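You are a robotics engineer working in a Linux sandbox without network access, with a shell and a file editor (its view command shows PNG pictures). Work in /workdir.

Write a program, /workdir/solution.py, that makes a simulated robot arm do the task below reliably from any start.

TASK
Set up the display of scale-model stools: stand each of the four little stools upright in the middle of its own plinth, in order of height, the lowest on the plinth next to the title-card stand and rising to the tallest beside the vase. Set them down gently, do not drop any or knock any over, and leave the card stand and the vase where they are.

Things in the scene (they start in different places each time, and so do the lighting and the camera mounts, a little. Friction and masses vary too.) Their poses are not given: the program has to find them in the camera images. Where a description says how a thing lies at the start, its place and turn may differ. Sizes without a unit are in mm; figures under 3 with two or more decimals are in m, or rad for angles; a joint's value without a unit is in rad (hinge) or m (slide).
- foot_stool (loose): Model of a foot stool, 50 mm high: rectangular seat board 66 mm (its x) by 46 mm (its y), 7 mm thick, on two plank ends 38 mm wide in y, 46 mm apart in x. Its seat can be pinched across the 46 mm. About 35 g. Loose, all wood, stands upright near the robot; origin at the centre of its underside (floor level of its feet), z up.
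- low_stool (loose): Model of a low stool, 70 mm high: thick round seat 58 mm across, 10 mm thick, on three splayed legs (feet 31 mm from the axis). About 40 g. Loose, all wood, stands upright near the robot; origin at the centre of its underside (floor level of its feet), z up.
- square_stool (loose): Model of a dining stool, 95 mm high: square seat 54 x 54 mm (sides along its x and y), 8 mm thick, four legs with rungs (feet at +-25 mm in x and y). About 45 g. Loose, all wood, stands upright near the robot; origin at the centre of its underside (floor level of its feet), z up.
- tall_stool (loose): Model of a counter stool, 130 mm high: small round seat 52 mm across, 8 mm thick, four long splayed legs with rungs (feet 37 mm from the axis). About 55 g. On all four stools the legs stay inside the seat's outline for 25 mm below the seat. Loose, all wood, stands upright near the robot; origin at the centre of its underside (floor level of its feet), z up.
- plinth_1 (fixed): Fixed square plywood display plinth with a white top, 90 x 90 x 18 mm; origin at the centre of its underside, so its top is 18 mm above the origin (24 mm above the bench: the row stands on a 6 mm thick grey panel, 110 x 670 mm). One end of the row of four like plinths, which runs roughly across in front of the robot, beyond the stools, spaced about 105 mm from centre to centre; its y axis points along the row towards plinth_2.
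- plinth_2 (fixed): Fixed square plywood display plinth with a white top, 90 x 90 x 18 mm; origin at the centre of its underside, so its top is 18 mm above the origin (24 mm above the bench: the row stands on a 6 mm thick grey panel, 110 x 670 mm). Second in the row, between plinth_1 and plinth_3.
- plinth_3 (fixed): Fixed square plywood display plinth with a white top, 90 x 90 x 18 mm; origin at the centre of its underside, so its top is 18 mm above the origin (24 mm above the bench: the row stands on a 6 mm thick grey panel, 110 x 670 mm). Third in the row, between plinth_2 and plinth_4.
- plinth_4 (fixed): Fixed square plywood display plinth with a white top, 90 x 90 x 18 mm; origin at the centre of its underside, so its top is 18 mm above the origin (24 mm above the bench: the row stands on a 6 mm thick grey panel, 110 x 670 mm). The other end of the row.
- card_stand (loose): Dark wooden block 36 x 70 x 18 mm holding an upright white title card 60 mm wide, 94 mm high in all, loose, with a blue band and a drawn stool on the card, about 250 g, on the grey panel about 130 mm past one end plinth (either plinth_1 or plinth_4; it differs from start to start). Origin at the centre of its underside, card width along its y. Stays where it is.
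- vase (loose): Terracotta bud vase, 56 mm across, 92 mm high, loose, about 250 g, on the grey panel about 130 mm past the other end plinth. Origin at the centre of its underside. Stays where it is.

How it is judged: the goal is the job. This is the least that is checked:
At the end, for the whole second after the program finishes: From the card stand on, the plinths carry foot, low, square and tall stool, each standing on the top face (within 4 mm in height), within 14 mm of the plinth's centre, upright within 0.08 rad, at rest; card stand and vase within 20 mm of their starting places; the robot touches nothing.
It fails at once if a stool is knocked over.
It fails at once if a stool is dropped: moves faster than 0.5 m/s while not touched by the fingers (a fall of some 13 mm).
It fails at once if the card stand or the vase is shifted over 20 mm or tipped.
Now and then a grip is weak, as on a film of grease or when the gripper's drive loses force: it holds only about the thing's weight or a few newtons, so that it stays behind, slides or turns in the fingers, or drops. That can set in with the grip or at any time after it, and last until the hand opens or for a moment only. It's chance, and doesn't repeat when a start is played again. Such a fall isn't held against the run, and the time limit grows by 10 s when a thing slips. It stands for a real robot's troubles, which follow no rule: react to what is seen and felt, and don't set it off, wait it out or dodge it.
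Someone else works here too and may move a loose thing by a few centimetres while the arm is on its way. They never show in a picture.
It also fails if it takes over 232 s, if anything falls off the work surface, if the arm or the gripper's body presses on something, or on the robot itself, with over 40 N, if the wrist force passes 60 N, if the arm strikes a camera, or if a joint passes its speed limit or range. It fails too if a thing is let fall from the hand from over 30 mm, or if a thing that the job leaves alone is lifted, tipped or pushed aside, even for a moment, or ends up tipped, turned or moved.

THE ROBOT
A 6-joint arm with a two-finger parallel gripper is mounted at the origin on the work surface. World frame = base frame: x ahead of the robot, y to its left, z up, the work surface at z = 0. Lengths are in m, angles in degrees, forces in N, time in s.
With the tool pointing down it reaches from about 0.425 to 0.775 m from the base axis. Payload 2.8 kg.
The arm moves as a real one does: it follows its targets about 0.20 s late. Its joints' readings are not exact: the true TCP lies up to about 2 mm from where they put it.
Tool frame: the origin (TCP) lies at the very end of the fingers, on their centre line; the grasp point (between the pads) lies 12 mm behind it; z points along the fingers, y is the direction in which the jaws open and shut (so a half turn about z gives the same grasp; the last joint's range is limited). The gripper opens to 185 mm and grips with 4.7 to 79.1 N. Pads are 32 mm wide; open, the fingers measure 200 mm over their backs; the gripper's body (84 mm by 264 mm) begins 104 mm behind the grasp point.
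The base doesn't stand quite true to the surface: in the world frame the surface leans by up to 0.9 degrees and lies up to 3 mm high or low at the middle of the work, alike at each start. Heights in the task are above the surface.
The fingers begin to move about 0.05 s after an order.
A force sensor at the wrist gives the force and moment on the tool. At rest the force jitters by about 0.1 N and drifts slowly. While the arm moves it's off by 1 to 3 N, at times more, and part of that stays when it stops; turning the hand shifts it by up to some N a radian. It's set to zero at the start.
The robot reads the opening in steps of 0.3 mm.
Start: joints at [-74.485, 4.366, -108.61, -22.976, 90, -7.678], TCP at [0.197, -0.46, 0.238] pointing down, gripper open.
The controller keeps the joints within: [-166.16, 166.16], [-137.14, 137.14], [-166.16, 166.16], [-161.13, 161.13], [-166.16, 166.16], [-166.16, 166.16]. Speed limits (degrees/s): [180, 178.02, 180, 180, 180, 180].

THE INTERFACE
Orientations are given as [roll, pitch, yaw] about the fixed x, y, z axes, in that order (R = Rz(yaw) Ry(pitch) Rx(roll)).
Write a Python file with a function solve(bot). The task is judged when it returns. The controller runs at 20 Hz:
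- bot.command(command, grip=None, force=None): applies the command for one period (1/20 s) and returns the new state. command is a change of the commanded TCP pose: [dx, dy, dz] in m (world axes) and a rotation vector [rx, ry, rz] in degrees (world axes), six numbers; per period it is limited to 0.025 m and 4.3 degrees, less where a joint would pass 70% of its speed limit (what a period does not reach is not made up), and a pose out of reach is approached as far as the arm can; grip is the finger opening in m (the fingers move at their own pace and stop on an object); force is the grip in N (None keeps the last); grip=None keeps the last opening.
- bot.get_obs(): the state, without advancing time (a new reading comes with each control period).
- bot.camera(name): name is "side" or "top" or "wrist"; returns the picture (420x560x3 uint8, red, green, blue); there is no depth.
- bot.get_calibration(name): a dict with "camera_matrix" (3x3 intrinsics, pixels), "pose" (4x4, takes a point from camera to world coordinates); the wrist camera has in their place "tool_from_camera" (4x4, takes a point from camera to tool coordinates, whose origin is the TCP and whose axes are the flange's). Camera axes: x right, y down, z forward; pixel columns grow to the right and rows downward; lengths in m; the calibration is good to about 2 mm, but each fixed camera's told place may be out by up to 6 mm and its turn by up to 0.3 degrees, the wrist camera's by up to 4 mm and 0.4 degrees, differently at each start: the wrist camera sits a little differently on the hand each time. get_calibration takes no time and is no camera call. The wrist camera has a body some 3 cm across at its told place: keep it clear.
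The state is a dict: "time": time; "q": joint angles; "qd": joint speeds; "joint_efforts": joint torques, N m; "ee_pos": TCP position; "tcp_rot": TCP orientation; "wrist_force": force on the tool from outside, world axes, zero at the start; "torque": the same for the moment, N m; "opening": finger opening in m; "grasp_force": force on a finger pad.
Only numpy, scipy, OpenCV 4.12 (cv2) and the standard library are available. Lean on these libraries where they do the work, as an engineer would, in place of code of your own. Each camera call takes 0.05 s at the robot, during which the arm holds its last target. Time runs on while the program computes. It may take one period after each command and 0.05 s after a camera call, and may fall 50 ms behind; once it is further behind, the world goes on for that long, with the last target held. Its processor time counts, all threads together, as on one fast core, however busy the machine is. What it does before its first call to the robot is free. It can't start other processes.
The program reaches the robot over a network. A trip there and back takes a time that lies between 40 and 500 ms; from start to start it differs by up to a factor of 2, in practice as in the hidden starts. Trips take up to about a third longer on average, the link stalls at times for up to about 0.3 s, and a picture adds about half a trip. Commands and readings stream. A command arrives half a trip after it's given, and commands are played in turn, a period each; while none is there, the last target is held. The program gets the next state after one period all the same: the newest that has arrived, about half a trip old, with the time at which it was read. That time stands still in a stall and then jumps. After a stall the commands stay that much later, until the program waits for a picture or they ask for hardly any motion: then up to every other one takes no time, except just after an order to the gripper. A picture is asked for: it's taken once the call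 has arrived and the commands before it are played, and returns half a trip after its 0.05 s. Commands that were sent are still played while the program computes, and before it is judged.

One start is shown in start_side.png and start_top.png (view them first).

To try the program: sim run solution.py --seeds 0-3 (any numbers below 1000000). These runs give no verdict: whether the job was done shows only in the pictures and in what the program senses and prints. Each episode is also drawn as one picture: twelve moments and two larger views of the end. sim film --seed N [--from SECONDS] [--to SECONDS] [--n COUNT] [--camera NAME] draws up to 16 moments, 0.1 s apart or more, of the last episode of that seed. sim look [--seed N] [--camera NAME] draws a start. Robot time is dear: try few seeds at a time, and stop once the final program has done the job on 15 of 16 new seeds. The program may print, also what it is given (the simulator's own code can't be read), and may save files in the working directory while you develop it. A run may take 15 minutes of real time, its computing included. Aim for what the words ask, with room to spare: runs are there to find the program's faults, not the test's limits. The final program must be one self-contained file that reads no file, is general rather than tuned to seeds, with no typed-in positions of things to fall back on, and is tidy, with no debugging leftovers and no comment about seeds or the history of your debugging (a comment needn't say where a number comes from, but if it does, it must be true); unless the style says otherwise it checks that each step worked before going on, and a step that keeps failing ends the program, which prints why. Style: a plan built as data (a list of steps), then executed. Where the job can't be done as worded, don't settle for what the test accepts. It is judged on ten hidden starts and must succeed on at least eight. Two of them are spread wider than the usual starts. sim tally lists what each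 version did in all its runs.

View /workdir/start_side.png

View /workdir/start_top.png

```bash
cd /workdir; ls -la; sim --help; sim run --help; sim look --help; sim film --help; nproc; python3 -V
```

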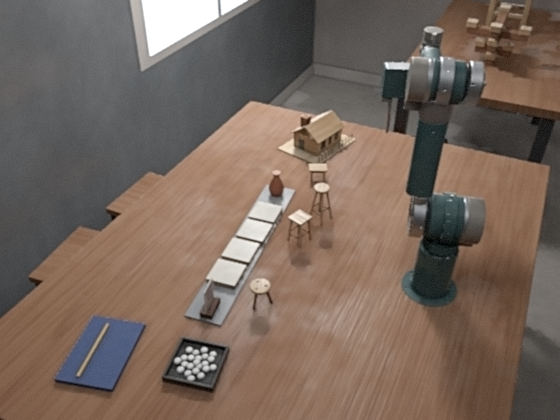

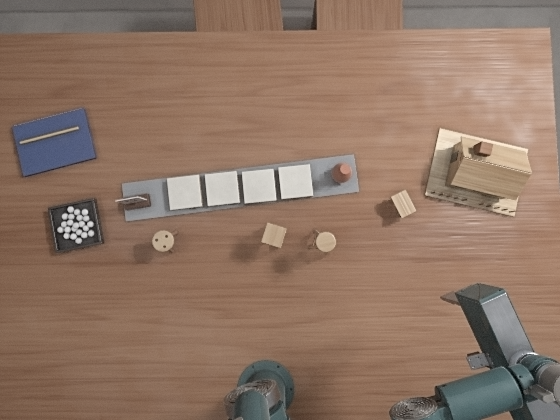

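```text
total 620
drwxr-xr-x  3 agent agent   4096 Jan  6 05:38 .
drwxr-xr-x 23 root  root    4096 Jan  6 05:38 ..
drwxr-xr-x  2 agent agent   4096 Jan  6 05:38 pics
-rw-r--r--  1 agent agent 318377 Jan  1  1970 start_side.png
-rw-r--r--  1 agent agent 300163 Jan  1  1970 start_top.png
usage: sim [-h] {run,look,film,tally} ...

positional arguments:
  {run,look,film,tally}

options:
  -h, --help            show this help message and exit
usage: sim run [-h] [--seeds SEEDS] [--film] program

positional arguments:
  program

options:
  -h, --help     show this help message and exit
  --seeds SEEDS
  --film
usage: sim look [-h] [--seed SEED] [--camera CAMERA]

options:
  -h, --help       show this help message and exit
  --seed SEED
  --camera CAMERA
usage: sim film [-h] [--seed SEED] [--from START] [--to STOP] [--n N]
                [--camera CAMERA]

options:
  -h, --help       show this help message and exit
  --seed SEED
  --from START
  --to STOP
  --n N
  --camera CAMERA
4
Python 3.13.15
```

```bash
cd /workdir; for s in 1 2 3 4 5 6; do sim look --seed $s --camera top; done; sim look --seed 1 --camera wrist; sim look --seed 1; ls pics; sim tally; python3 -c "import cv2, scipy, numpy; print(cv2.__version__); import matplotlib"
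```

```text
picture: /workdir/pics/look_1.png
picture: /workdir/pics/look_2.png
picture: /workdir/pics/look_3.png
picture: /workdir/pics/look_4.png
picture: /workdir/pics/look_5.png
picture: /workdir/pics/look_6.png
picture: /workdir/pics/look_7.png
picture: /workdir/pics/look_8.png
look_1.png
look_2.png
look_3.png
look_4.png
look_5.png
look_6.png
look_7.png
look_8.png
no runs yet
4.12.0
Traceback (most recent call last):
  File "<string>", line 1, in <module>
    import cv2, scipy, numpy; print(cv2.__version__); import matplotlib
                                                      ^^^^^^^^^^^^^^^^^
ModuleNotFoundError: No module named 'matplotlib'
```

```bash
cd /workdir; python3 -c "
import cv2,numpy as np
im=[cv2.imread(f'pics/look_{i}.png') for i in range(1,9)]
print([i.shape for i in im])
cv2.imwrite('m.png',np.vstack([np.hstack(im[0:3]),np.hstack(im[3:6]),np.hstack(im[6:8]+[im[0]*0])]))"
```

View /workdir/m.png

```text
[(420, 560, 3), (420, 560, 3), (420, 560, 3), (420, 560, 3), (420, 560, 3), (420, 560, 3), (420, 560, 3), (420, 560, 3)]
```

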